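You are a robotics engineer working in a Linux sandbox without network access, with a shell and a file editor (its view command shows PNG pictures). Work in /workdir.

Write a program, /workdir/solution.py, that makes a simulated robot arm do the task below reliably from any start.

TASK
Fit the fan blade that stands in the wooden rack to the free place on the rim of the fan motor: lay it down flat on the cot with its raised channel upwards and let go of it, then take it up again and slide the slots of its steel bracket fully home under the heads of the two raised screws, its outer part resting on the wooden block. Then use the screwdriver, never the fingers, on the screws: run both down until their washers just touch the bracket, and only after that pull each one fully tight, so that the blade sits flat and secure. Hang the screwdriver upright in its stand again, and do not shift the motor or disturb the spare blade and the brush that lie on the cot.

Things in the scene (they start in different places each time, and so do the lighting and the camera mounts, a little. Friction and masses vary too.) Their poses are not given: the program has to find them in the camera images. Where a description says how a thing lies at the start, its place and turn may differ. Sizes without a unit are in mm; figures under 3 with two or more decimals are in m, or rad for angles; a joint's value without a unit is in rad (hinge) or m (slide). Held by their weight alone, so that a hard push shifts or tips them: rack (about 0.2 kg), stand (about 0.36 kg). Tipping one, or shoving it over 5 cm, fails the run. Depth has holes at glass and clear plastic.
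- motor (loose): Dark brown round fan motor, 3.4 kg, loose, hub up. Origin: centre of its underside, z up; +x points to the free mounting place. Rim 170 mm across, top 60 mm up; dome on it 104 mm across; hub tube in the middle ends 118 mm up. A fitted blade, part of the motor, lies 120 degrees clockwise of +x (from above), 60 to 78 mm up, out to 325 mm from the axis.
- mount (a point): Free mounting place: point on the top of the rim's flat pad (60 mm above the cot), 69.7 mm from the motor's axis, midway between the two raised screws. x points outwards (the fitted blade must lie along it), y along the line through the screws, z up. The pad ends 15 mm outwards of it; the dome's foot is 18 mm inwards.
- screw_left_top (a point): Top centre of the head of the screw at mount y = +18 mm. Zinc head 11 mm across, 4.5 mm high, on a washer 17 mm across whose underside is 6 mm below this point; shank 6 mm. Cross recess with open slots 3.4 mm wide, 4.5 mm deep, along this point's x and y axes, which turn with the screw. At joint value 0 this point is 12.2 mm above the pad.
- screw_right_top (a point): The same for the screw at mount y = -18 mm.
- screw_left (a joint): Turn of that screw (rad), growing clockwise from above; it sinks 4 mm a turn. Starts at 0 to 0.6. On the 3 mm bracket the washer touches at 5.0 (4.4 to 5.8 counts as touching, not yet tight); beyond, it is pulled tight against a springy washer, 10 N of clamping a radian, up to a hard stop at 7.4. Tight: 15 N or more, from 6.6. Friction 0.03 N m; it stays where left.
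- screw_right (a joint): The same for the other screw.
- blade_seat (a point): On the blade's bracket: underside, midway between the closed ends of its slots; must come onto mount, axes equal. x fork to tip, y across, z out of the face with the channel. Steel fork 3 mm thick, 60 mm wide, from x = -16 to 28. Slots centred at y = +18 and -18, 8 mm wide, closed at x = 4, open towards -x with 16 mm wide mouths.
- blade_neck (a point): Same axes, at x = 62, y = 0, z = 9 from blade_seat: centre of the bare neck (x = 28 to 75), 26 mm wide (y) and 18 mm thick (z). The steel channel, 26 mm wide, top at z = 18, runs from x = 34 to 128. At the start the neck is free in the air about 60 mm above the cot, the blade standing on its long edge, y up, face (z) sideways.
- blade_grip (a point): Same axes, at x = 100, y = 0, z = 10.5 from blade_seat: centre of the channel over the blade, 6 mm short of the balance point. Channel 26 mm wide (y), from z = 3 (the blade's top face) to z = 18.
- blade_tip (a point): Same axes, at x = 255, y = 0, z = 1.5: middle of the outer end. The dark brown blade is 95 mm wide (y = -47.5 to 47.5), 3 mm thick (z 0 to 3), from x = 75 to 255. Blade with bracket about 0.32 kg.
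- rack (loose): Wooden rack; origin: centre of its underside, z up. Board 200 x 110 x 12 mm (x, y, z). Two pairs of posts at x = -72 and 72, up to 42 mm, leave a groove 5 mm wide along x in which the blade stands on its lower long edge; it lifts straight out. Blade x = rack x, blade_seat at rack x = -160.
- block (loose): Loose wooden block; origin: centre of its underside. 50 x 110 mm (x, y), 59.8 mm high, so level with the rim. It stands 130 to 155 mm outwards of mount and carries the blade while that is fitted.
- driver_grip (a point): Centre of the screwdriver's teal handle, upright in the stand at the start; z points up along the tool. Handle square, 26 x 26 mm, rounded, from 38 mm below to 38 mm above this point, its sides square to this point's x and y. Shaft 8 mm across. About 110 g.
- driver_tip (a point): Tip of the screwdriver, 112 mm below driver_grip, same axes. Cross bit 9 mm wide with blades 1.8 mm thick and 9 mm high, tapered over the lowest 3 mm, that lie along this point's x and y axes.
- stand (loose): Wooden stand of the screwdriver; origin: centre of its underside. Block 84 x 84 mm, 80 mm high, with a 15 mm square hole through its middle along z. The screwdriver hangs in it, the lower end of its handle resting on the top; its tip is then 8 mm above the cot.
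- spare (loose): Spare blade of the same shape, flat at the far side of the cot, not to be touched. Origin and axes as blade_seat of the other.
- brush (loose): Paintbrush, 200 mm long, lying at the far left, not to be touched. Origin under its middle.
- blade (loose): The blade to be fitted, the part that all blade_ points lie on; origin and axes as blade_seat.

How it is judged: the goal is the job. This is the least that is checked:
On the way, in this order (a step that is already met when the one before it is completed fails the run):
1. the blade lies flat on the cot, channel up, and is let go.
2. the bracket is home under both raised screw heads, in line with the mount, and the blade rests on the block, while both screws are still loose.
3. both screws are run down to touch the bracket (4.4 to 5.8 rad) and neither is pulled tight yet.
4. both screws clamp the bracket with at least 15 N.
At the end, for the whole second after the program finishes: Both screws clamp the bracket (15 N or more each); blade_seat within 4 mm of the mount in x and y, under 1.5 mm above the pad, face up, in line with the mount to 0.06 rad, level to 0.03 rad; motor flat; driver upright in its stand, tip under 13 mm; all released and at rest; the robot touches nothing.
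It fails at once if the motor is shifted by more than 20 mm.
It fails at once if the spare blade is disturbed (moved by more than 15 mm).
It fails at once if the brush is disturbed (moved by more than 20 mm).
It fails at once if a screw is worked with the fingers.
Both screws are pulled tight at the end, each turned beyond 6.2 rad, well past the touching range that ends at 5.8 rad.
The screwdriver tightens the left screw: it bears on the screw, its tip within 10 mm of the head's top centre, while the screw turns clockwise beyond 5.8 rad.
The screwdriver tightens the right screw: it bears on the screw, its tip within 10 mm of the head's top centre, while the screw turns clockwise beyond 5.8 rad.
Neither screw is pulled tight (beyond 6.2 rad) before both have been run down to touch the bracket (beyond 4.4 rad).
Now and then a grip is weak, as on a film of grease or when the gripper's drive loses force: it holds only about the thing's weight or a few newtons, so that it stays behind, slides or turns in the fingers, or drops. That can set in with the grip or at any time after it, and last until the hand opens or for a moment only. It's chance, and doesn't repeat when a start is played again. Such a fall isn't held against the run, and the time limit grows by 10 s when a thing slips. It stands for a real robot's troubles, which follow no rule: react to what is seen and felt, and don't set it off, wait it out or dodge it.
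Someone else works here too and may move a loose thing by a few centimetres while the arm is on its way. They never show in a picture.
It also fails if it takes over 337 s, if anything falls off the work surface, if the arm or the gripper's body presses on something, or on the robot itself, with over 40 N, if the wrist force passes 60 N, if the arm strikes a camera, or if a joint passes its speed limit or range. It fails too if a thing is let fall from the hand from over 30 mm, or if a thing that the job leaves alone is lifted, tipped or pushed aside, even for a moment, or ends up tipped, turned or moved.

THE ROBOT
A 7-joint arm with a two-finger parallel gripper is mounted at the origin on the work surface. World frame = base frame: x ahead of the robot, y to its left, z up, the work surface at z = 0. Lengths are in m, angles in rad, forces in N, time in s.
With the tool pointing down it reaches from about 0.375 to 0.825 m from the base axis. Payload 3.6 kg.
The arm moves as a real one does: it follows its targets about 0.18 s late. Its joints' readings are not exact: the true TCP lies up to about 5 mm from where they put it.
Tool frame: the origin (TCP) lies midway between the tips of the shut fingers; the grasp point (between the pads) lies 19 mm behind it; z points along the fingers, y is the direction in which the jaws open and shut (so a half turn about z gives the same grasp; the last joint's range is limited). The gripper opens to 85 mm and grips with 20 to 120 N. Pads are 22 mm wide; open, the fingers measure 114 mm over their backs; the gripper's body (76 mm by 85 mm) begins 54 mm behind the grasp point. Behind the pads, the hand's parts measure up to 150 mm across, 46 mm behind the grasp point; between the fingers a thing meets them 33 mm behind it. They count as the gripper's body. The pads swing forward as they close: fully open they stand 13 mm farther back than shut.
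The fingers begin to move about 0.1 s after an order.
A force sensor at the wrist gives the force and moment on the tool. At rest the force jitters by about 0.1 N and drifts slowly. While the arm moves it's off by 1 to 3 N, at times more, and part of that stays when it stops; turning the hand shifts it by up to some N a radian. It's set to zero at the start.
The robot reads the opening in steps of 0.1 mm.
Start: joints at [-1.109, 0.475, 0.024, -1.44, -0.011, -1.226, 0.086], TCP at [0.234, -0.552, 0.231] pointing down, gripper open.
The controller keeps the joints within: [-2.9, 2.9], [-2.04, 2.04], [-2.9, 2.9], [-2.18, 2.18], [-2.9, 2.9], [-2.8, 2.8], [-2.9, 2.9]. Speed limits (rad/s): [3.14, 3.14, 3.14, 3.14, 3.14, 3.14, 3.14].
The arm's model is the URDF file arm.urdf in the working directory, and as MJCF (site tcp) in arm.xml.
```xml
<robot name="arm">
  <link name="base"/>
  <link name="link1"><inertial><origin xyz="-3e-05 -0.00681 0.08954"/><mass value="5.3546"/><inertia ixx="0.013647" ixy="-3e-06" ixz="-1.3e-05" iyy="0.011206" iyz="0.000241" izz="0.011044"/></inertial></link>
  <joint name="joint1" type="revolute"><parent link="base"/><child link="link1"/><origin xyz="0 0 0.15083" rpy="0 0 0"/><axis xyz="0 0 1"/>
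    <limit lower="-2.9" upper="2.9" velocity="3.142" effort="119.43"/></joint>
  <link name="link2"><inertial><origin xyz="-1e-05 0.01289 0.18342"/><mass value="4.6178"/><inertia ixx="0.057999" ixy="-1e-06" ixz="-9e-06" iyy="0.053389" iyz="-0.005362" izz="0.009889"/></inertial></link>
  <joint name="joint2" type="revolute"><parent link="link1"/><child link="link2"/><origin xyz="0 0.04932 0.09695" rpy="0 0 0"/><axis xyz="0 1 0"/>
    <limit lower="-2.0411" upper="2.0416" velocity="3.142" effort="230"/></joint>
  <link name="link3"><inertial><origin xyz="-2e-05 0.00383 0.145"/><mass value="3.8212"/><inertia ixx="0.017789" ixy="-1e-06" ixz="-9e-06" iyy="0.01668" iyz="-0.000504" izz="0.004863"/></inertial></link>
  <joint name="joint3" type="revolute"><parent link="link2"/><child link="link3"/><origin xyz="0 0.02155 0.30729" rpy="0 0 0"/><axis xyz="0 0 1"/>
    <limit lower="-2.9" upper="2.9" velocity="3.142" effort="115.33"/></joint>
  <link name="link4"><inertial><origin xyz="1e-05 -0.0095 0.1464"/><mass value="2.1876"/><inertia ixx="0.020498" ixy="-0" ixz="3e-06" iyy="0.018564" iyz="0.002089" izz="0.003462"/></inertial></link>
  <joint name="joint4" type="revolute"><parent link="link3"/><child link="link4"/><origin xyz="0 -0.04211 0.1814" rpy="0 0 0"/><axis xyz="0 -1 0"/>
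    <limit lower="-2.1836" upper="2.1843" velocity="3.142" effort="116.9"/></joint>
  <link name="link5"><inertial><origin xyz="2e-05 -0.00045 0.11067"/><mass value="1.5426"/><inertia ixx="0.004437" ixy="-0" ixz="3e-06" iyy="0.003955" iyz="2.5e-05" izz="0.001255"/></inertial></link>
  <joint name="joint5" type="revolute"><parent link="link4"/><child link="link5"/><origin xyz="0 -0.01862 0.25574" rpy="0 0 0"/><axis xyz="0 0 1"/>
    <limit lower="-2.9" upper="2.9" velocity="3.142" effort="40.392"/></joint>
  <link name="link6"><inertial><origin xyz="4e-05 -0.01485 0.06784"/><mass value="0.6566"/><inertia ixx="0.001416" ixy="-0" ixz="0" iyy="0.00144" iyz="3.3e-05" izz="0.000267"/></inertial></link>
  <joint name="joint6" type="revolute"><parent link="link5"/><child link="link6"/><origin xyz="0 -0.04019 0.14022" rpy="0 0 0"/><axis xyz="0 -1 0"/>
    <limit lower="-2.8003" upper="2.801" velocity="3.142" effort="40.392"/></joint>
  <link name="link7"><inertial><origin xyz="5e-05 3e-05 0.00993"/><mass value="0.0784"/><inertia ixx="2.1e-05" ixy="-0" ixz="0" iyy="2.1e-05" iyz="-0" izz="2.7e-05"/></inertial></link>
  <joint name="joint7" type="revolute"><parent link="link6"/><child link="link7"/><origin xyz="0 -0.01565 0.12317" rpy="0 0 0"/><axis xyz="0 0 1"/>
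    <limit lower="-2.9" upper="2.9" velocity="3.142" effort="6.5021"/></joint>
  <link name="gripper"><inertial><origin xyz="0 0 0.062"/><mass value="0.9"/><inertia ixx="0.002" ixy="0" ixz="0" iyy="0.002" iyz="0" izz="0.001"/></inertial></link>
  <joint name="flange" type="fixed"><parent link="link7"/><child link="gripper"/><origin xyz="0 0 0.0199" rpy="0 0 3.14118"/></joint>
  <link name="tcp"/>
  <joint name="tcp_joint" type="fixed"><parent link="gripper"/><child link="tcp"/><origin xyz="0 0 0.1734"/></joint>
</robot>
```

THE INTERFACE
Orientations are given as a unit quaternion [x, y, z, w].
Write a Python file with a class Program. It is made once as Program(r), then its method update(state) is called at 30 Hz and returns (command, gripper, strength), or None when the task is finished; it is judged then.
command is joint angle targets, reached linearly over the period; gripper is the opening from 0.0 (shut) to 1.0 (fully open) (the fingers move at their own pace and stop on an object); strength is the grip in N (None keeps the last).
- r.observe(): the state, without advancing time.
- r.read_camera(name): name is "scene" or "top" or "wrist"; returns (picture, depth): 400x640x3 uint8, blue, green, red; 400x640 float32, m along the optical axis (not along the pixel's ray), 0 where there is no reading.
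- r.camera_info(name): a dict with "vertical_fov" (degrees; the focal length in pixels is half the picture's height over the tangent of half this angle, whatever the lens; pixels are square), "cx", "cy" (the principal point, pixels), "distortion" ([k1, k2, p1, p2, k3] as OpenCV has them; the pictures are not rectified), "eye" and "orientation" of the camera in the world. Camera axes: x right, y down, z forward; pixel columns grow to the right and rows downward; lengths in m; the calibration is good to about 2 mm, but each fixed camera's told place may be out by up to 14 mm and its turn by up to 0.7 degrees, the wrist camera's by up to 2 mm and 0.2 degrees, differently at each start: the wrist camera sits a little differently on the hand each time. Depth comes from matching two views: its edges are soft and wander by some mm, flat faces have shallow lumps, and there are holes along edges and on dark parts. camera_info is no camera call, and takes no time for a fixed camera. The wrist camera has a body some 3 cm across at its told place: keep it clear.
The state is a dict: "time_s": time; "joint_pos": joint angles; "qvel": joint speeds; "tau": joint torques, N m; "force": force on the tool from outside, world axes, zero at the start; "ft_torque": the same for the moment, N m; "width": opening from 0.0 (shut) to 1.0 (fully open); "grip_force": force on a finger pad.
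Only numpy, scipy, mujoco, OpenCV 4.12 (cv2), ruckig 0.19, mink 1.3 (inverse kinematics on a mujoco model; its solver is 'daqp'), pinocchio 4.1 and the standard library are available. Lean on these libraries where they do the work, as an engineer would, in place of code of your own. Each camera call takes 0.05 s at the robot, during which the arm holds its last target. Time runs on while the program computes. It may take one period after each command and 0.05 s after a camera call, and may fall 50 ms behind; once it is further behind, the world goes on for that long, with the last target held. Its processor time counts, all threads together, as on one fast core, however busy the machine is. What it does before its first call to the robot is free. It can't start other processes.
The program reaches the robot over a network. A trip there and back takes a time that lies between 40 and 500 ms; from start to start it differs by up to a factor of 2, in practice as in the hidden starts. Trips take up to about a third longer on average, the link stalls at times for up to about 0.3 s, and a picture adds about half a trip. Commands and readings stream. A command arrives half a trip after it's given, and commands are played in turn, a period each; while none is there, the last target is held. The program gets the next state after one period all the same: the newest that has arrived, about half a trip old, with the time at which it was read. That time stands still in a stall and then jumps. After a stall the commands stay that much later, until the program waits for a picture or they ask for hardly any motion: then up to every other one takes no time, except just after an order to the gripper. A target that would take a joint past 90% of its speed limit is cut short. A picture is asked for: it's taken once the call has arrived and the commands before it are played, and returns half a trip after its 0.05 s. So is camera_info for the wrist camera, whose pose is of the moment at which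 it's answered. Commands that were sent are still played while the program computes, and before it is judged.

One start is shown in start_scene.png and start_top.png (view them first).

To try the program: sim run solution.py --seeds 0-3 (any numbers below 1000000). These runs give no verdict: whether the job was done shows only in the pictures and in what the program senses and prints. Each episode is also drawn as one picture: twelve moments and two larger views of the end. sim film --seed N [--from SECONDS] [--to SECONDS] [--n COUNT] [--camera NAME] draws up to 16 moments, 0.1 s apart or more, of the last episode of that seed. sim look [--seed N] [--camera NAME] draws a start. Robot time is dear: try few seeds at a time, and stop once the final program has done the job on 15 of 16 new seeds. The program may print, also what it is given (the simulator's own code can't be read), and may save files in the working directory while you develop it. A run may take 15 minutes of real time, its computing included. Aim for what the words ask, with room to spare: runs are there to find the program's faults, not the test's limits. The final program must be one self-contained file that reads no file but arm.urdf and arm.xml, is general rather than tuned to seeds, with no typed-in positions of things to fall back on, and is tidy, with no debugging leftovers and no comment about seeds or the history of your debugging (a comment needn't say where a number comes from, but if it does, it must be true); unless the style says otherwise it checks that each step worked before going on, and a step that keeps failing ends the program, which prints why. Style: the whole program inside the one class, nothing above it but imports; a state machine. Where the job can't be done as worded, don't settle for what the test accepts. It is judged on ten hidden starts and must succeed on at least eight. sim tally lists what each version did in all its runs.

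```bash
cd /workdir; ls -la; cat arm.xml; sim --help; nproc
```

View /workdir/start_scene.png

View /workdir/start_top.png

```text
total 820
drwxr-xr-x  3 agent agent   4096 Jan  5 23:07 .
drwxr-xr-x 23 root  root    4096 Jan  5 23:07 ..
-rw-r--r--  1 agent agent   3479 Jan  1  1970 arm.urdf
-rw-r--r--  1 agent agent   2422 Jan  1  1970 arm.xml
drwxr-xr-x  2 agent agent   4096 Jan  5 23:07 pics
-rw-r--r--  1 agent agent 432249 Jan  1  1970 start_scene.png
-rw-r--r--  1 agent agent 382862 Jan  1  1970 start_top.png
<mujoco model="arm">
  <compiler angle="radian" eulerseq="XYZ"/>
  <worldbody>
    <body name="link1" pos="0 0 0.15083" euler="0 0 0">
      <joint name="joint1" axis="0 0 1" range="-2.9 2.9" armature="0.695"/>
      <inertial pos="-3e-05 -0.00681 0.08954" mass="5.3546" fullinertia="0.013647 0.011206 0.011044 -3e-06 -1.3e-05 0.000241"/>
      <body name="link2" pos="0 0.04932 0.09695" euler="0 0 0">
        <joint name="joint2" axis="0 1 0" range="-2.0411 2.0416" armature="1.37"/>
        <inertial pos="-1e-05 0.01289 0.18342" mass="4.6178" fullinertia="0.057999 0.053389 0.009889 -1e-06 -9e-06 -0.005362"/>
        <body name="link3" pos="0 0.02155 0.30729" euler="0 0 0">
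          <joint name="joint3" axis="0 0 1" range="-2.9 2.9" armature="0.344"/>
          <inertial pos="-2e-05 0.00383 0.145" mass="3.8212" fullinertia="0.017789 0.01668 0.004863 -1e-06 -9e-06 -0.000504"/>
          <body name="link4" pos="0 -0.04211 0.1814" euler="0 0 0">
            <joint name="joint4" axis="0 -1 0" range="-2.1836 2.1843" armature="0.401"/>
            <inertial pos="1e-05 -0.0095 0.1464" mass="2.1876" fullinertia="0.020498 0.018564 0.003462 -0 3e-06 0.002089"/>
            <body name="link5" pos="0 -0.01862 0.25574" euler="0 0 0">
              <joint name="joint5" axis="0 0 1" range="-2.9 2.9" armature="0.0459"/>
              <inertial pos="2e-05 -0.00045 0.11067" mass="1.5426" fullinertia="0.004437 0.003955 0.001255 -0 3e-06 2.5e-05"/>
              <body name="link6" pos="0 -0.04019 0.14022" euler="0 0 0">
                <joint name="joint6" axis="0 -1 0" range="-2.8003 2.801" armature="0.0444"/>
                <inertial pos="4e-05 -0.01485 0.06784" mass="0.6566" fullinertia="0.001416 0.00144 0.000267 -0 0 3.3e-05"/>
                <body name="link7" pos="0 -0.01565 0.12317" euler="0 0 0">
                  <joint name="joint7" axis="0 0 1" range="-2.9 2.9" armature="0.00409"/>
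                  <inertial pos="5e-05 3e-05 0.00993" mass="0.0784" fullinertia="2.1e-05 2.1e-05 2.7e-05 -0 0 -0"/>
                  <body name="gripper" pos="0 0 0.0199" euler="0 0 3.14118">
                    <inertial pos="0 0 0.062" mass="0.9" diaginertia="0.002 0.002 0.001"/>
                    <site name="tcp" pos="0 0 0.1734"/>
                  </body>
                </body>
              </body>
            </body>
          </body>
        </body>
      </body>
    </body>
  </worldbody>
</mujoco>usage: sim [-h] {run,look,film,tally} ...

positional arguments:
  {run,look,film,tally}

options:
  -h, --help            show this help message and exit
4
```

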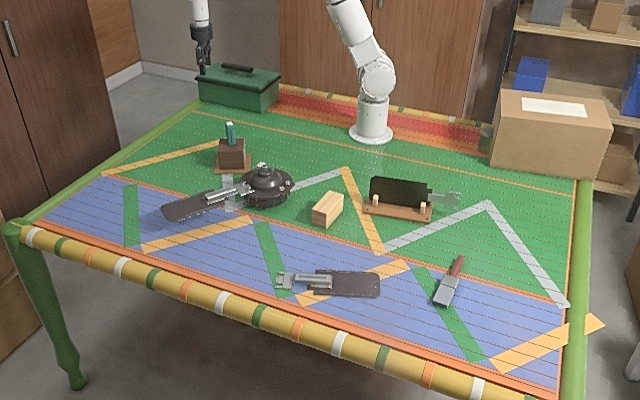

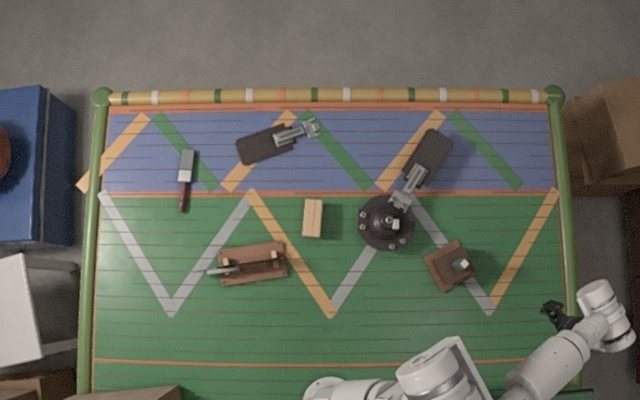

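```bash
cd /workdir; for c in run look film tally; do sim $c --help; done; sim tally; ls pics; python3 -c "import cv2,mink,ruckig,scipy;print(scipy.__version__)"; python3 -c "import matplotlib"
```

```text
usage: sim run [-h] [--seeds SEEDS] [--film] program

positional arguments:
  program

options:
  -h, --help     show this help message and exit
  --seeds SEEDS
  --film
usage: sim look [-h] [--seed SEED] [--camera CAMERA]

options:
  -h, --help       show this help message and exit
  --seed SEED
  --camera CAMERA
usage: sim film [-h] [--seed SEED] [--from START] [--to STOP] [--n N]
                [--camera CAMERA]

options:
  -h, --help       show this help message and exit
  --seed SEED
  --from START
  --to STOP
  --n N
  --camera CAMERA
usage: sim tally [-h] [program]

positional arguments:
  program

options:
  -h, --help  show this help message and exit
no runs yet
1.16.1
Traceback (most recent call last):
  File "<string>", line 1, in <module>
    import matplotlib
ModuleNotFoundError: No module named 'matplotlib'
```

```bash
cd /workdir; for s in 0 1 2 3 4 5 6 7; do sim look --seed $s --camera top; done; sim look --seed 0 --camera wrist; ls pics
```

```text
picture: /workdir/pics/look_1.png
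picture: /workdir/pics/look_2.png
picture: /workdir/pics/look_3.png
picture: /workdir/pics/look_4.png
picture: /workdir/pics/look_5.png
picture: /workdir/pics/look_6.png
picture: /workdir/pics/look_7.png
picture: /workdir/pics/look_8.png
picture: /workdir/pics/look_9.png
look_1.png
look_2.png
look_3.png
look_4.png
look_5.png
look_6.png
look_7.png
look_8.png
look_9.png
```

```bash
cd /workdir; python3 -c "
import cv2,numpy as np
I=[cv2.imread(f'pics/look_{i}.png') for i in range(1,10)];print([i.shape for i in I])
cv2.imwrite('m.png',np.vstack([np.hstack(I[i:i+3]) for i in (0,3,6)]))"
```

View /workdir/m.png

```text
[(400, 640, 3), (400, 640, 3), (400, 640, 3), (400, 640, 3), (400, 640, 3), (400, 640, 3), (400, 640, 3), (400, 640, 3), (400, 640, 3)]
```

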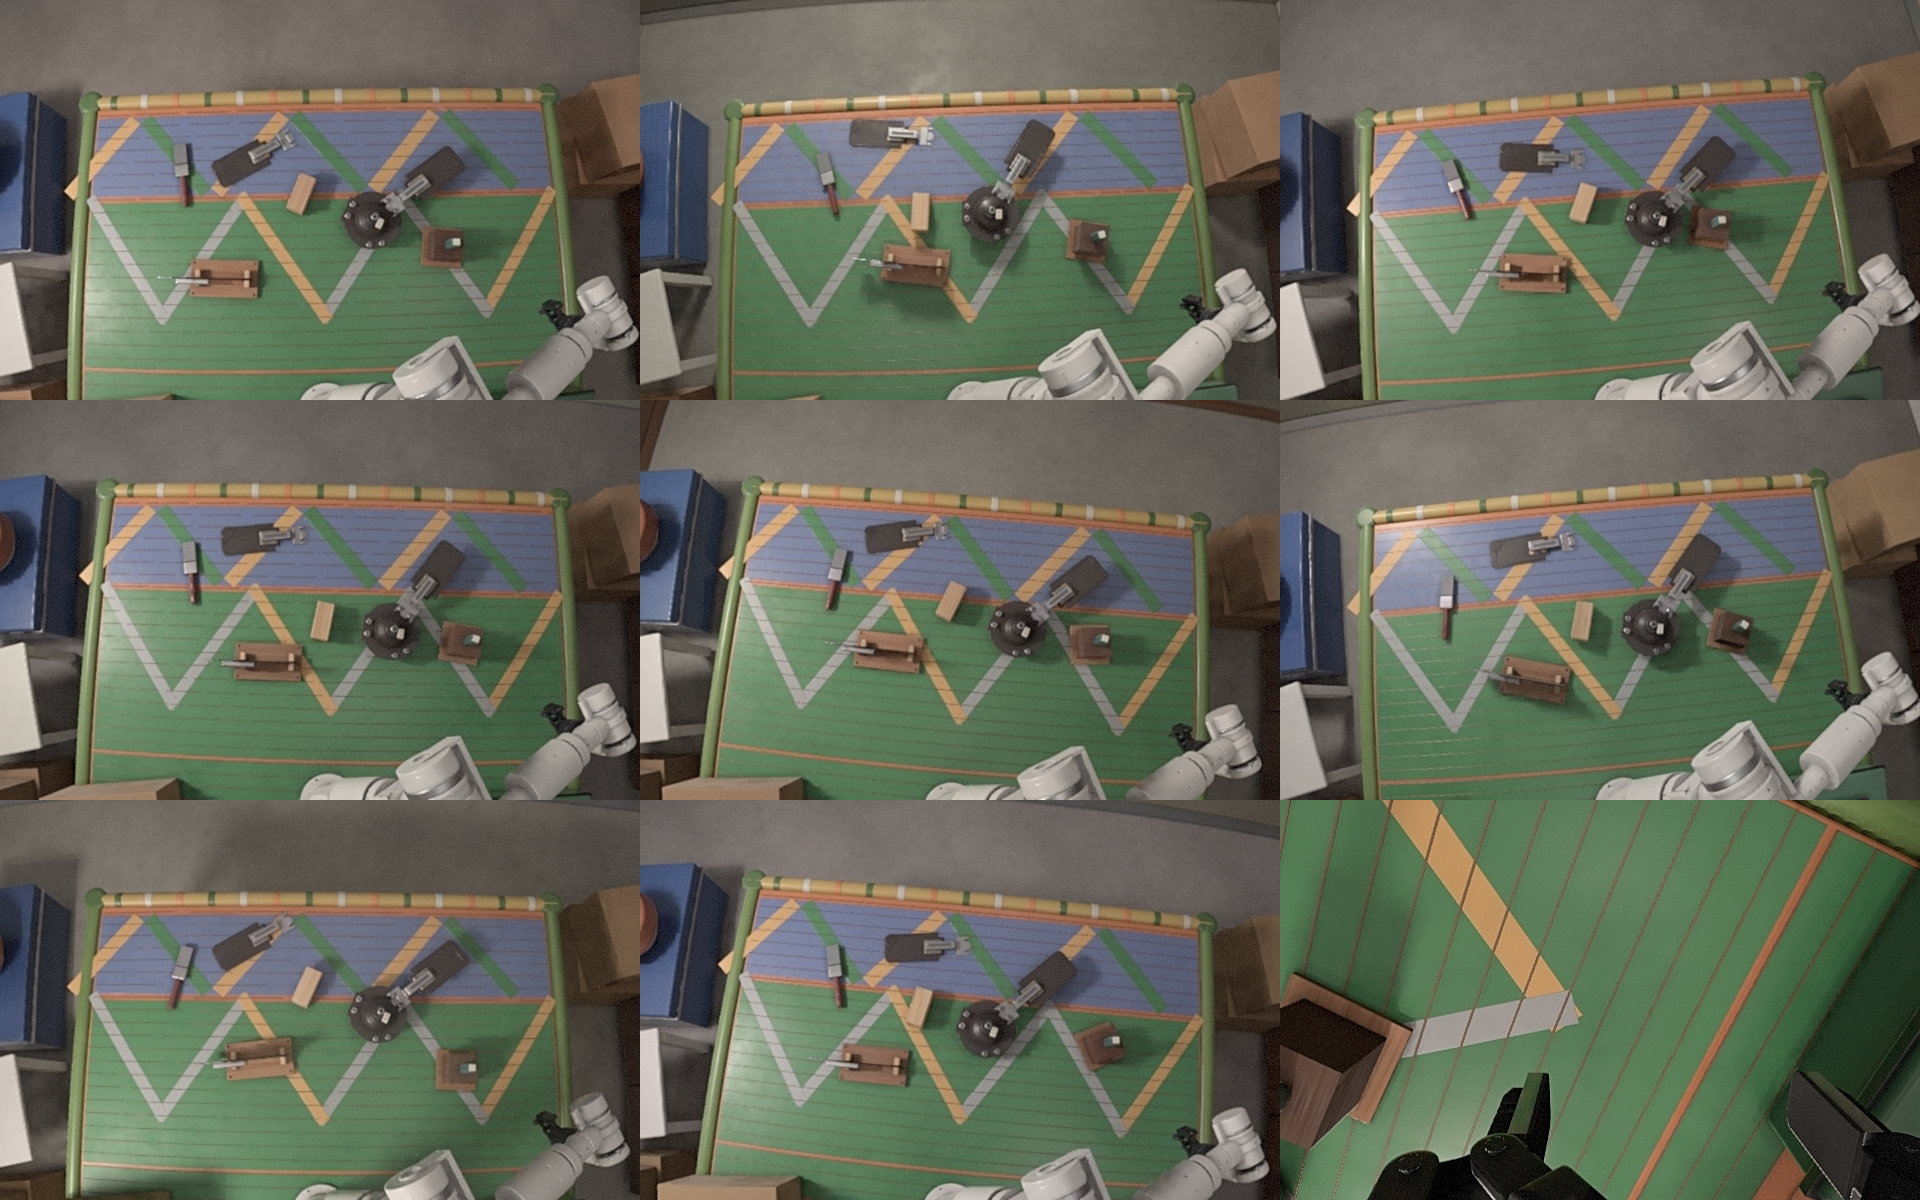

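```bash
cd /workdir; mkdir -p d; cat > p0.py <<'E'
import numpy as np, pickle, time
class Program:
    def __init__(s,r): s.r=r
    def update(s,st):
        r=s.r; o={'st':st}
        for c in ('top','scene','wrist'):
            t=r.observe()['time_s']
            o[c]=(r.read_camera(c),r.camera_info(c)); print(c,o[c][1],r.observe()['time_s']-t)
        print(st)
        pickle.dump(o,open('d/s_%d.pkl'%(abs(o['top'][1]['eye'][0])*1e6),'wb'))
E
sim run p0.py --seeds 0-3; ls d
```

```text
seed 0: ran (2.63 s)
  peaks (forces smoothed over 0.04 s; joint_speed as a share of its limit): {'wrist_N': 0.01, 'joint_speed': 0.0}
  printed:
    top {'vertical_fov': 45.81604050226104, 'cx': 316.73935242244073, 'cy': 194.1308451510769, 'distortion': array([-0.14552892,  0.        ,  0.        ,  0.        ,  0.        ]), 'eye': array([0.35351707, 0.0210071 , 1.4104667 ]), 'orientation': array([-0.69314687,  0.7136971 , -0.07139958,  0.07131592])} 0.2667
    scene {'vertical_fov': 40.52819332283935, 'cx': 316.3564742357795, 'cy': 198.0831740821198, 'distortion': array([0.00767689, 0.        , 0.        , 0.        , 0.        ]), 'eye': array([1.74397196, 0.54616317, 1.02728469]), 'orientation': array([ 0.48091847,  0.75304838, -0.37425091, -0.24813669])} 0.35000000000000003
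    wrist {'vertical_fov': 52.255218970003874, 'cx': 318.5543167683238, 'cy': 197.06319963984006, 'distortion': array([-0.00438251,  0.        ,  0.        ,  0.        ,  0.        ]), 'eye': array([ 0.28706351, -0.61167403,  0.37469034]), 'orientation': array([-0.19807983,  0.96886765,  0.14588368, -0.02788932])} 0.5915999999999999
    {'time_s': 0.0, 'joint_pos': array([-1.11084932,  0.47554984,  0.02653756, -1.44041829, -0.00816139,
           -1.22458628,  0.08468849]), 'qvel': array([-0.00182817, -0.00110438, -0.00148747,  0.00083508,  0.00109417,
            0.00315048,  0.00045913]), 'tau': array([ -0.25774093, -48.18894437,  -2.32249278,  18.99613426,
            -1.23349501,   0.07672376,   0.06421663]), 'force': array([0., 0., 0.]), 'ft_torque': array([-0.00351853, -0.00227591, -0.00529242]), 'grip_force': 0.0, 'width': 1.0006440281030444}
seed 1: ran (2.89 s)
  peaks (forces smoothed over 0.04 s; joint_speed as a share of its limit): {'wrist_N': 0.01, 'joint_speed': 0.0}
  printed:
    top {'vertical_fov': 45.81604050226104, 'cx': 316.73935242244073, 'cy': 194.1308451510769, 'distortion': array([-0.14552892,  0.        ,  0.        ,  0.        ,  0.        ]), 'eye': array([0.32611683, 0.03459953, 1.42517414]), 'orientation': array([-0.68940017,  0.71677871, -0.07013506,  0.07769664])} 0.3083
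    scene {'vertical_fov': 40.52819332283935, 'cx': 316.3564742357795, 'cy': 198.0831740821198, 'distortion': array([0.00767689, 0.        , 0.        , 0.        , 0.        ]), 'eye': array([1.7502263 , 0.52708618, 0.98124843]), 'orientation': array([ 0.48708177,  0.74722012, -0.37565146, -0.25159376])} 0.4334
    wrist {'vertical_fov': 52.255218970003874, 'cx': 318.5543167683238, 'cy': 197.06319963984006, 'distortion': array([-0.00438251,  0.        ,  0.        ,  0.        ,  0.        ]), 'eye': array([ 0.28706145, -0.61167471,  0.37469027]), 'orientation': array([-0.19807967,  0.96886769,  0.14588361, -0.02788928])} 0.7082999999999999
    {'time_s': 0.0, 'joint_pos': array([-1.11084737,  0.47555164,  0.02653483, -1.44042023, -0.00816083,
           -1.2245811 ,  0.08468462]), 'qvel': array([-0.0015536 , -0.00040709,  0.00209471,  0.00245937,  0.00132986,
            0.00172529,  0.00099704]), 'tau': array([ -0.24837509, -48.11925367,  -2.28898991,  19.07909326,
            -1.17141541,   0.10348988,   0.06312547]), 'force': array([0., 0., 0.]), 'ft_torque': array([ 0.00522262, -0.01194911,  0.00353526]), 'grip_force': 0.0, 'width': 1.0006440281030444}
seed 2: ran (2.48 s)
  peaks (forces smoothed over 0.04 s; joint_speed as a share of its limit): {'wrist_N': 0.01, 'joint_speed': 0.0}
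  printed:
    top {'vertical_fov': 45.81604050226104, 'cx': 316.73935242244073, 'cy': 194.1308451510769, 'distortion': array([-0.14552892,  0.        ,  0.        ,  0.        ,  0.        ]), 'eye': array([0.34455937, 0.04772899, 1.43942154]), 'orientation': array([-0.67034614,  0.73457263, -0.07764918,  0.07077931])} 0.2417
    scene {'vertical_fov': 40.52819332283935, 'cx': 316.3564742357795, 'cy': 198.0831740821198, 'distortion': array([0.00767689, 0.        , 0.        , 0.        , 0.        ]), 'eye': array([1.7607167 , 0.55876592, 1.00512221]), 'orientation': array([ 0.48669651,  0.74853826, -0.38167039, -0.23904955])} 0.3166
    wrist {'vertical_fov': 52.255218970003874, 'cx': 318.5543167683238, 'cy': 197.06319963984006, 'distortion': array([-0.00438251,  0.        ,  0.        ,  0.        ,  0.        ]), 'eye': array([ 0.28706018, -0.61167616,  0.3746902 ]), 'orientation': array([-0.19808021,  0.96886754,  0.14588391, -0.02788915])} 0.5166999999999999
    {'time_s': 0.0, 'joint_pos': array([-1.11084473,  0.47555171,  0.02653608, -1.44041847, -0.00816296,
           -1.22457953,  0.08468592]), 'qvel': array([ 0.00121984,  0.00034204,  0.0011927 , -0.00053374,  0.00109808,
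            0.00076726,  0.00041666]), 'tau': array([-2.58998176e-01, -4.81832218e+01, -2.39314819e+00,  1.89953741e+01,
           -1.21440250e+00,  8.14535736e-02, -1.11648917e-02]), 'force': array([0., 0., 0.]), 'ft_torque': array([ 0.0013153 ,  0.00686199, -0.0037373 ]), 'grip_force': 0.0, 'width': 1.0006440281030444}
seed 3: ran (2.54 s)
  peaks (forces smoothed over 0.04 s; joint_speed as a share of its limit): {'wrist_N': 0.01, 'joint_speed': 0.0}
  printed:
    top {'vertical_fov': 45.81604050226104, 'cx': 316.73935242244073, 'cy': 194.1308451510769, 'distortion': array([-0.14552892,  0.        ,  0.        ,  0.        ,  0.        ]), 'eye': array([0.35665821, 0.03142877, 1.4386442 ]), 'orientation': array([ 0.71244374, -0.69596915,  0.06281186, -0.06407437])} 0.2417
    scene {'vertical_fov': 40.52819332283935, 'cx': 316.3564742357795, 'cy': 198.0831740821198, 'distortion': array([0.00767689, 0.        , 0.        , 0.        , 0.        ]), 'eye': array([1.7625436 , 0.54513193, 1.00697622]), 'orientation': array([ 0.48515808,  0.74971411, -0.38069282, -0.24004868])} 0.35
    wrist {'vertical_fov': 52.255218970003874, 'cx': 318.5543167683238, 'cy': 197.06319963984006, 'distortion': array([-0.00438251,  0.        ,  0.        ,  0.        ,  0.        ]), 'eye': array([ 0.28706139, -0.61167466,  0.3746903 ]), 'orientation': array([-0.1980793 ,  0.96886776,  0.14588367, -0.02788932])} 0.5499999999999999
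    {'time_s': 0.0, 'joint_pos': array([-1.11084663,  0.47555135,  0.02653413, -1.44041869, -0.0081582 ,
           -1.22458214,  0.08468654]), 'qvel': array([ 2.39769249e-04,  7.12600021e-04, -3.03026489e-04, -9.65765370e-05,
            1.88427836e-04, -8.42314338e-04,  1.71804623e-04]), 'tau': array([ -0.18824394, -48.15346149,  -2.35676344,  18.93172886,
            -1.21621433,   0.12190381,   0.07767022]), 'force': array([0., 0., 0.]), 'ft_torque': array([-0.00347588, -0.0048321 , -0.00738912]), 'grip_force': 0.0, 'width': 1.0006440281030444}
4 run
s_326116.pkl
s_344559.pkl
s_353517.pkl
s_356658.pkl
```

```bash
cd /workdir; cat > u.py <<'E'
import numpy as np, pickle, cv2, mujoco, glob
from scipy.spatial.transform import Rotation as Rot
np.set_printoptions(precision=4,suppress=True,linewidth=160)
m=mujoco.MjModel.from_xml_path('arm.xml');dd=mujoco.MjData(m)
def fk(q):
    dd.qpos[:]=q;mujoco.mj_kinematics(m,dd);T=np.eye(4);T[:3,:3]=dd.site_xmat[0].reshape(3,3);T[:3,3]=dd.site_xpos[0];return T
def camT(i):
    T=np.eye(4);T[:3,:3]=Rot.from_quat(i['orientation']).as_matrix();T[:3,3]=i['eye'];return T
def cloud(dep,i):
    f=200/np.tan(np.radians(i['vertical_fov'])/2);K=np.array([[f,0,i['cx']],[0,f,i['cy']],[0,0,1]])
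    uv=np.stack(np.meshgrid(np.arange(640.),np.arange(400.)),-1).reshape(-1,1,2)
    n=cv2.undistortPoints(uv,K,i['distortion']).reshape(400,640,2);r=np.dstack([n,np.ones((400,640))]);T=camT(i)
    return (r*dep[...,None])@T[:3,:3].T+T[:3,3]
def hm(dep,i,lo=-.02,hi=.16):
    P=cloud(dep,i);c=cv2.applyColorMap(np.uint8(np.clip((P[...,2]-lo)/(hi-lo),0,1)*255),cv2.COLORMAP_TURBO);c[dep==0]=0;return c
E
python3 -c "
from u import *
rows=[]
for f in sorted(glob.glob('d/s_*')):
    o=pickle.load(open(f,'rb'));T=fk(o['st']['joint_pos']);print(T);print(np.linalg.inv(T)@camT(o['wrist'][1]))
    rows.append(np.hstack([hm(o[c][0][1],o[c][1]) for c in ('top','scene','wrist')]))
cv2.imwrite('m.png',np.vstack(rows[:3]))" | tail -16
```

View /workdir/m.png

```text
[[ 0.3913 -0.9203  0.0045  0.2358]
 [-0.9203 -0.3913  0.001  -0.5522]
 [ 0.0008 -0.0046 -1.      0.2309]
 [ 0.      0.      0.      1.    ]]
[[ 0.0007 -0.9556 -0.2945  0.0749]
 [ 1.      0.0005  0.001  -0.0246]
 [-0.0008 -0.2945  0.9556 -0.1436]
 [ 0.      0.      0.      1.    ]]
[[ 0.3913 -0.9203  0.0045  0.2358]
 [-0.9203 -0.3913  0.001  -0.5522]
 [ 0.0008 -0.0046 -1.      0.2309]
 [ 0.      0.      0.      1.    ]]
[[ 0.0007 -0.9556 -0.2945  0.0749]
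 [ 1.      0.0005  0.001  -0.0245]
 [-0.0008 -0.2945  0.9556 -0.1436]
 [ 0.      0.      0.      1.    ]]
```

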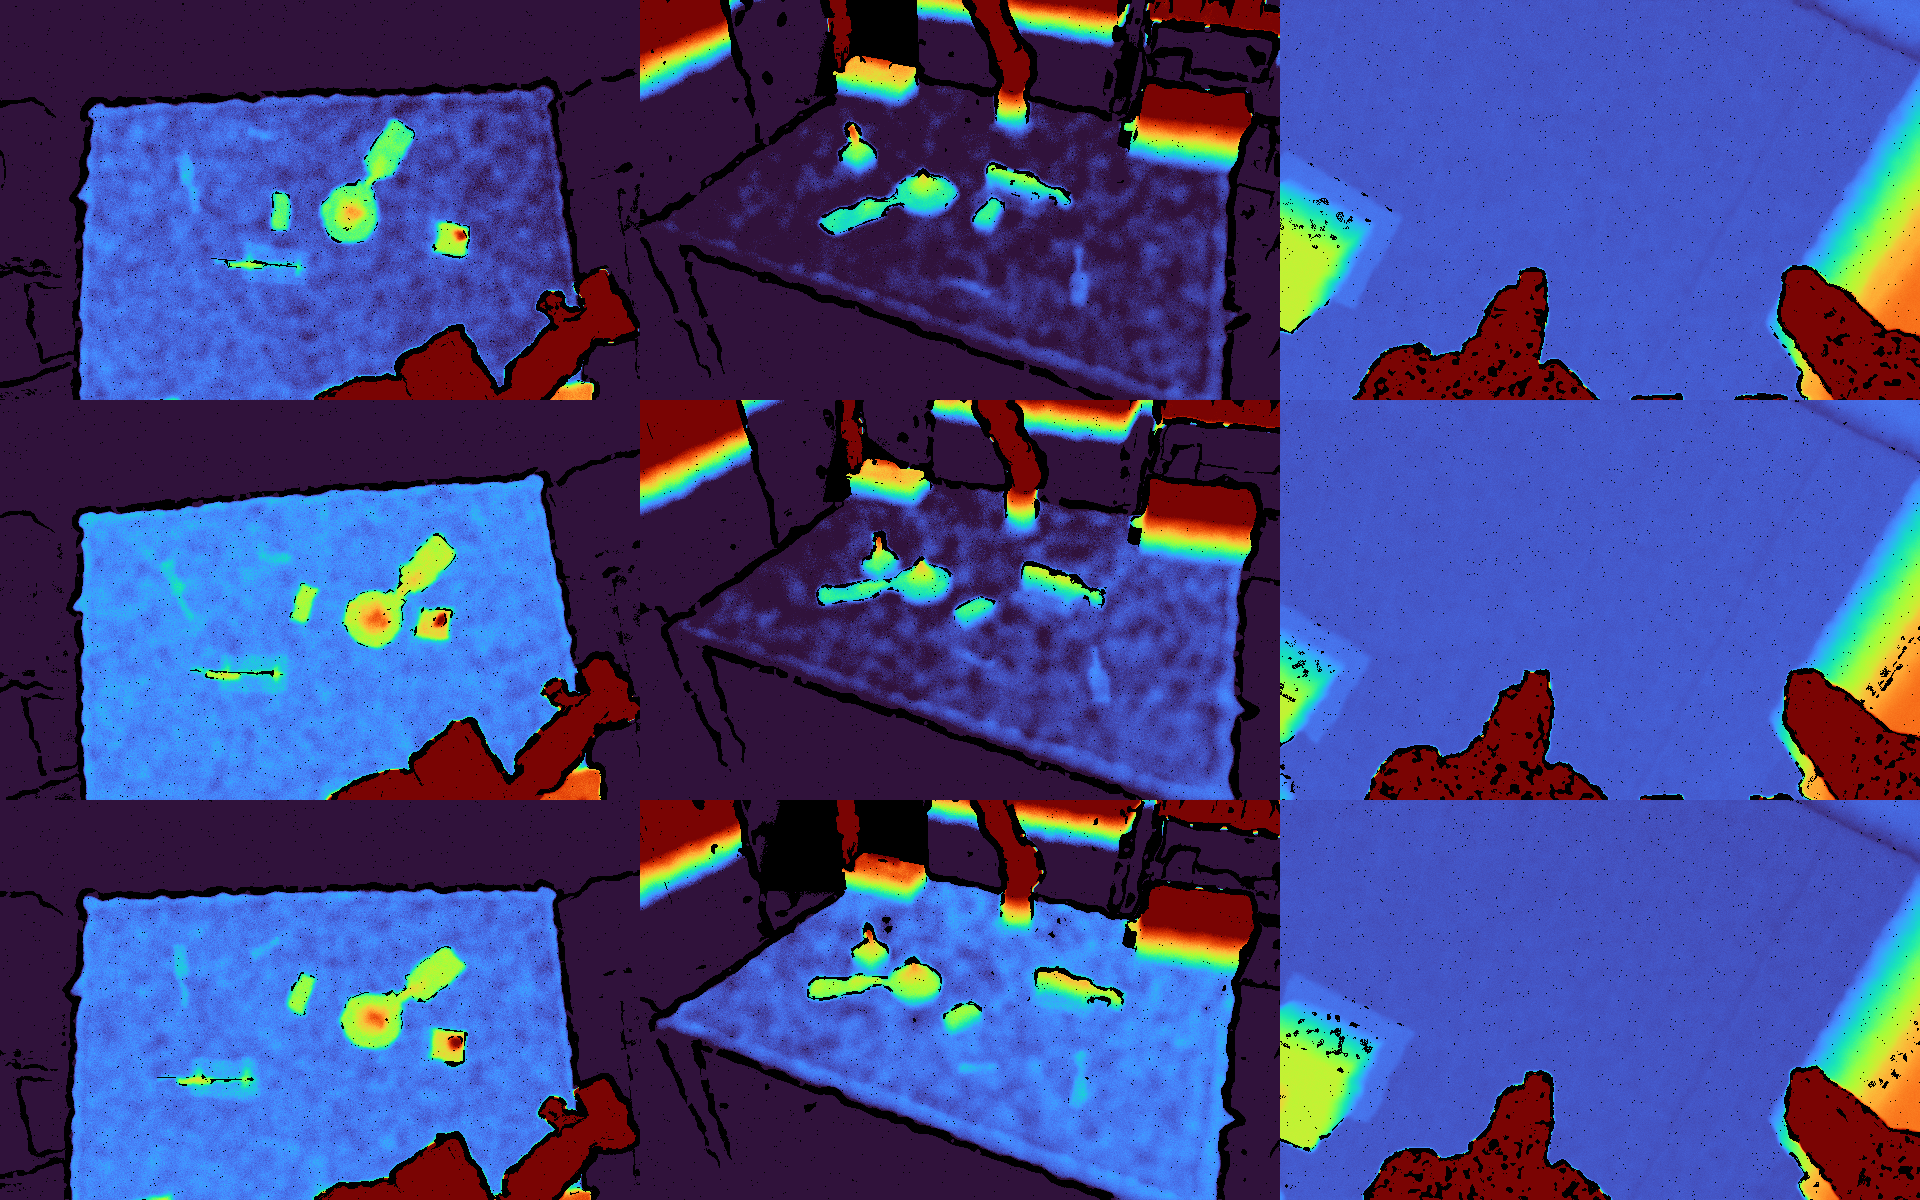

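```bash
cd /workdir; cat > t1.py <<'E'
from u import *
from scipy import ndimage as ni
rows=[]
for f in sorted(glob.glob('d/s_*')):
    o=pickle.load(open(f,'rb'));(im,dep),i=o['top'];P=cloud(dep,i);ok=dep>0
    p=P[ok];c=im[ok];s=p[(abs(p[:,2])<.05)&(np.hypot(p[:,0],p[:,1])<.85)][::7]
    k=np.ones(len(s),bool)
    for t in (.02,.01,.008,.008):
        A=np.c_[s[:,:2],np.ones(len(s))];w=np.linalg.lstsq(A[k],s[k,2],rcond=None)[0];k=abs(A@w-s[:,2])<t
    print(f,w,np.std((A@w-s[:,2])[k]))
    p[:,2]-=p[:,:2]@w[:2]+w[2]
    H=np.full((250,400),-1.);ij=np.int32(np.c_[(1-p[:,0]),(.8-p[:,1])]/.004);g=(ij>=0).all(1)&(ij<H.shape).all(1)&(p[:,2]>-.05)
    od=np.argsort(p[g,2]);ij=ij[g][od];H[ij[:,0],ij[:,1]]=p[g,2][od];C=np.zeros((250,400,3),np.uint8);C[ij[:,0],ij[:,1]]=c[g][od]
    L,n=ni.label(H>.035)
    for l in range(1,n+1):
        a=np.argwhere(L==l)
        if len(a)>30:print(len(a),np.array([1,.8])-a.mean(0)*.004,H[L==l].max())
    rows.append(cv2.resize(np.hstack([C,cv2.applyColorMap(np.uint8(np.clip((H+.02)/.18,0,1)*255),cv2.COLORMAP_TURBO)]),None,fx=2,fy=2,interpolation=0))
cv2.imwrite('m.png',np.vstack(rows[:3]))
E
python3 t1.py
```

View /workdir/m.png

```text
d/s_326116.pkl [-0.003   0.0096 -0.0016] 0.003655624100752478
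2500 [ 0.6394 -0.1024] 0.11638697830313081
324 [0.5741 0.1558] 0.06826296276739237
466 [ 0.4703 -0.341 ] 0.1624715687604061
131 [0.4218 0.2593] 0.07850512899725923
2169 [ 0.2123 -0.3049] 0.7335475848305113
219 [ 0.0161 -0.6494] 0.14102980365869797
d/s_344559.pkl [0.0045 0.0027 0.0098] 0.0036771497175686666
2534 [ 0.6162 -0.215 ] 0.11799867626338574
338 [0.6186 0.0644] 0.06884821400006655
418 [ 0.5144 -0.3081] 0.15809657281444423
132 [0.4254 0.3134] 0.08076686471148736
47 [0.4169 0.1611] 0.06610537644567842
2397 [ 0.2247 -0.3043] 0.7381751583186511
331 [ 0.0234 -0.6669] 0.13222983493995813
d/s_353517.pkl [-0.0021  0.0022  0.0087] 0.0035494213036423787
2582 [ 0.608  -0.2188] 0.12432416886579842
357 [0.6372 0.0657] 0.06893547750691485
419 [ 0.4712 -0.346 ] 0.15911618817991258
61 [0.3971 0.23  ] 0.06160366693764348
150 [0.3926 0.373 ] 0.08045997164080566
1316 [ 0.2465 -0.4323] 0.6735847337002754
653 [ 0.2125 -0.1392] 0.7331601943466481
115 [ 0.0304 -0.6836] 0.12750911741823592
d/s_356658.pkl [-0.0013 -0.0073  0.0092] 0.0036089640704635947
2516 [ 0.5844 -0.2407] 0.11982570573183436
340 [0.5309 0.0198] 0.07011268593415437
367 [ 0.475  -0.3906] 0.16058933465469113
142 [0.4055 0.2586] 0.07885412228612318
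36 [0.4206 0.1156] 0.053557869967797996
1316 [ 0.2436 -0.4437] 0.6750407810825798
767 [ 0.196  -0.1351] 0.7360063204259737
313 [0.0307 0.5718] 0.2083383801042996
71 [ 0.0305 -0.7082] 0.12304532513939812
```

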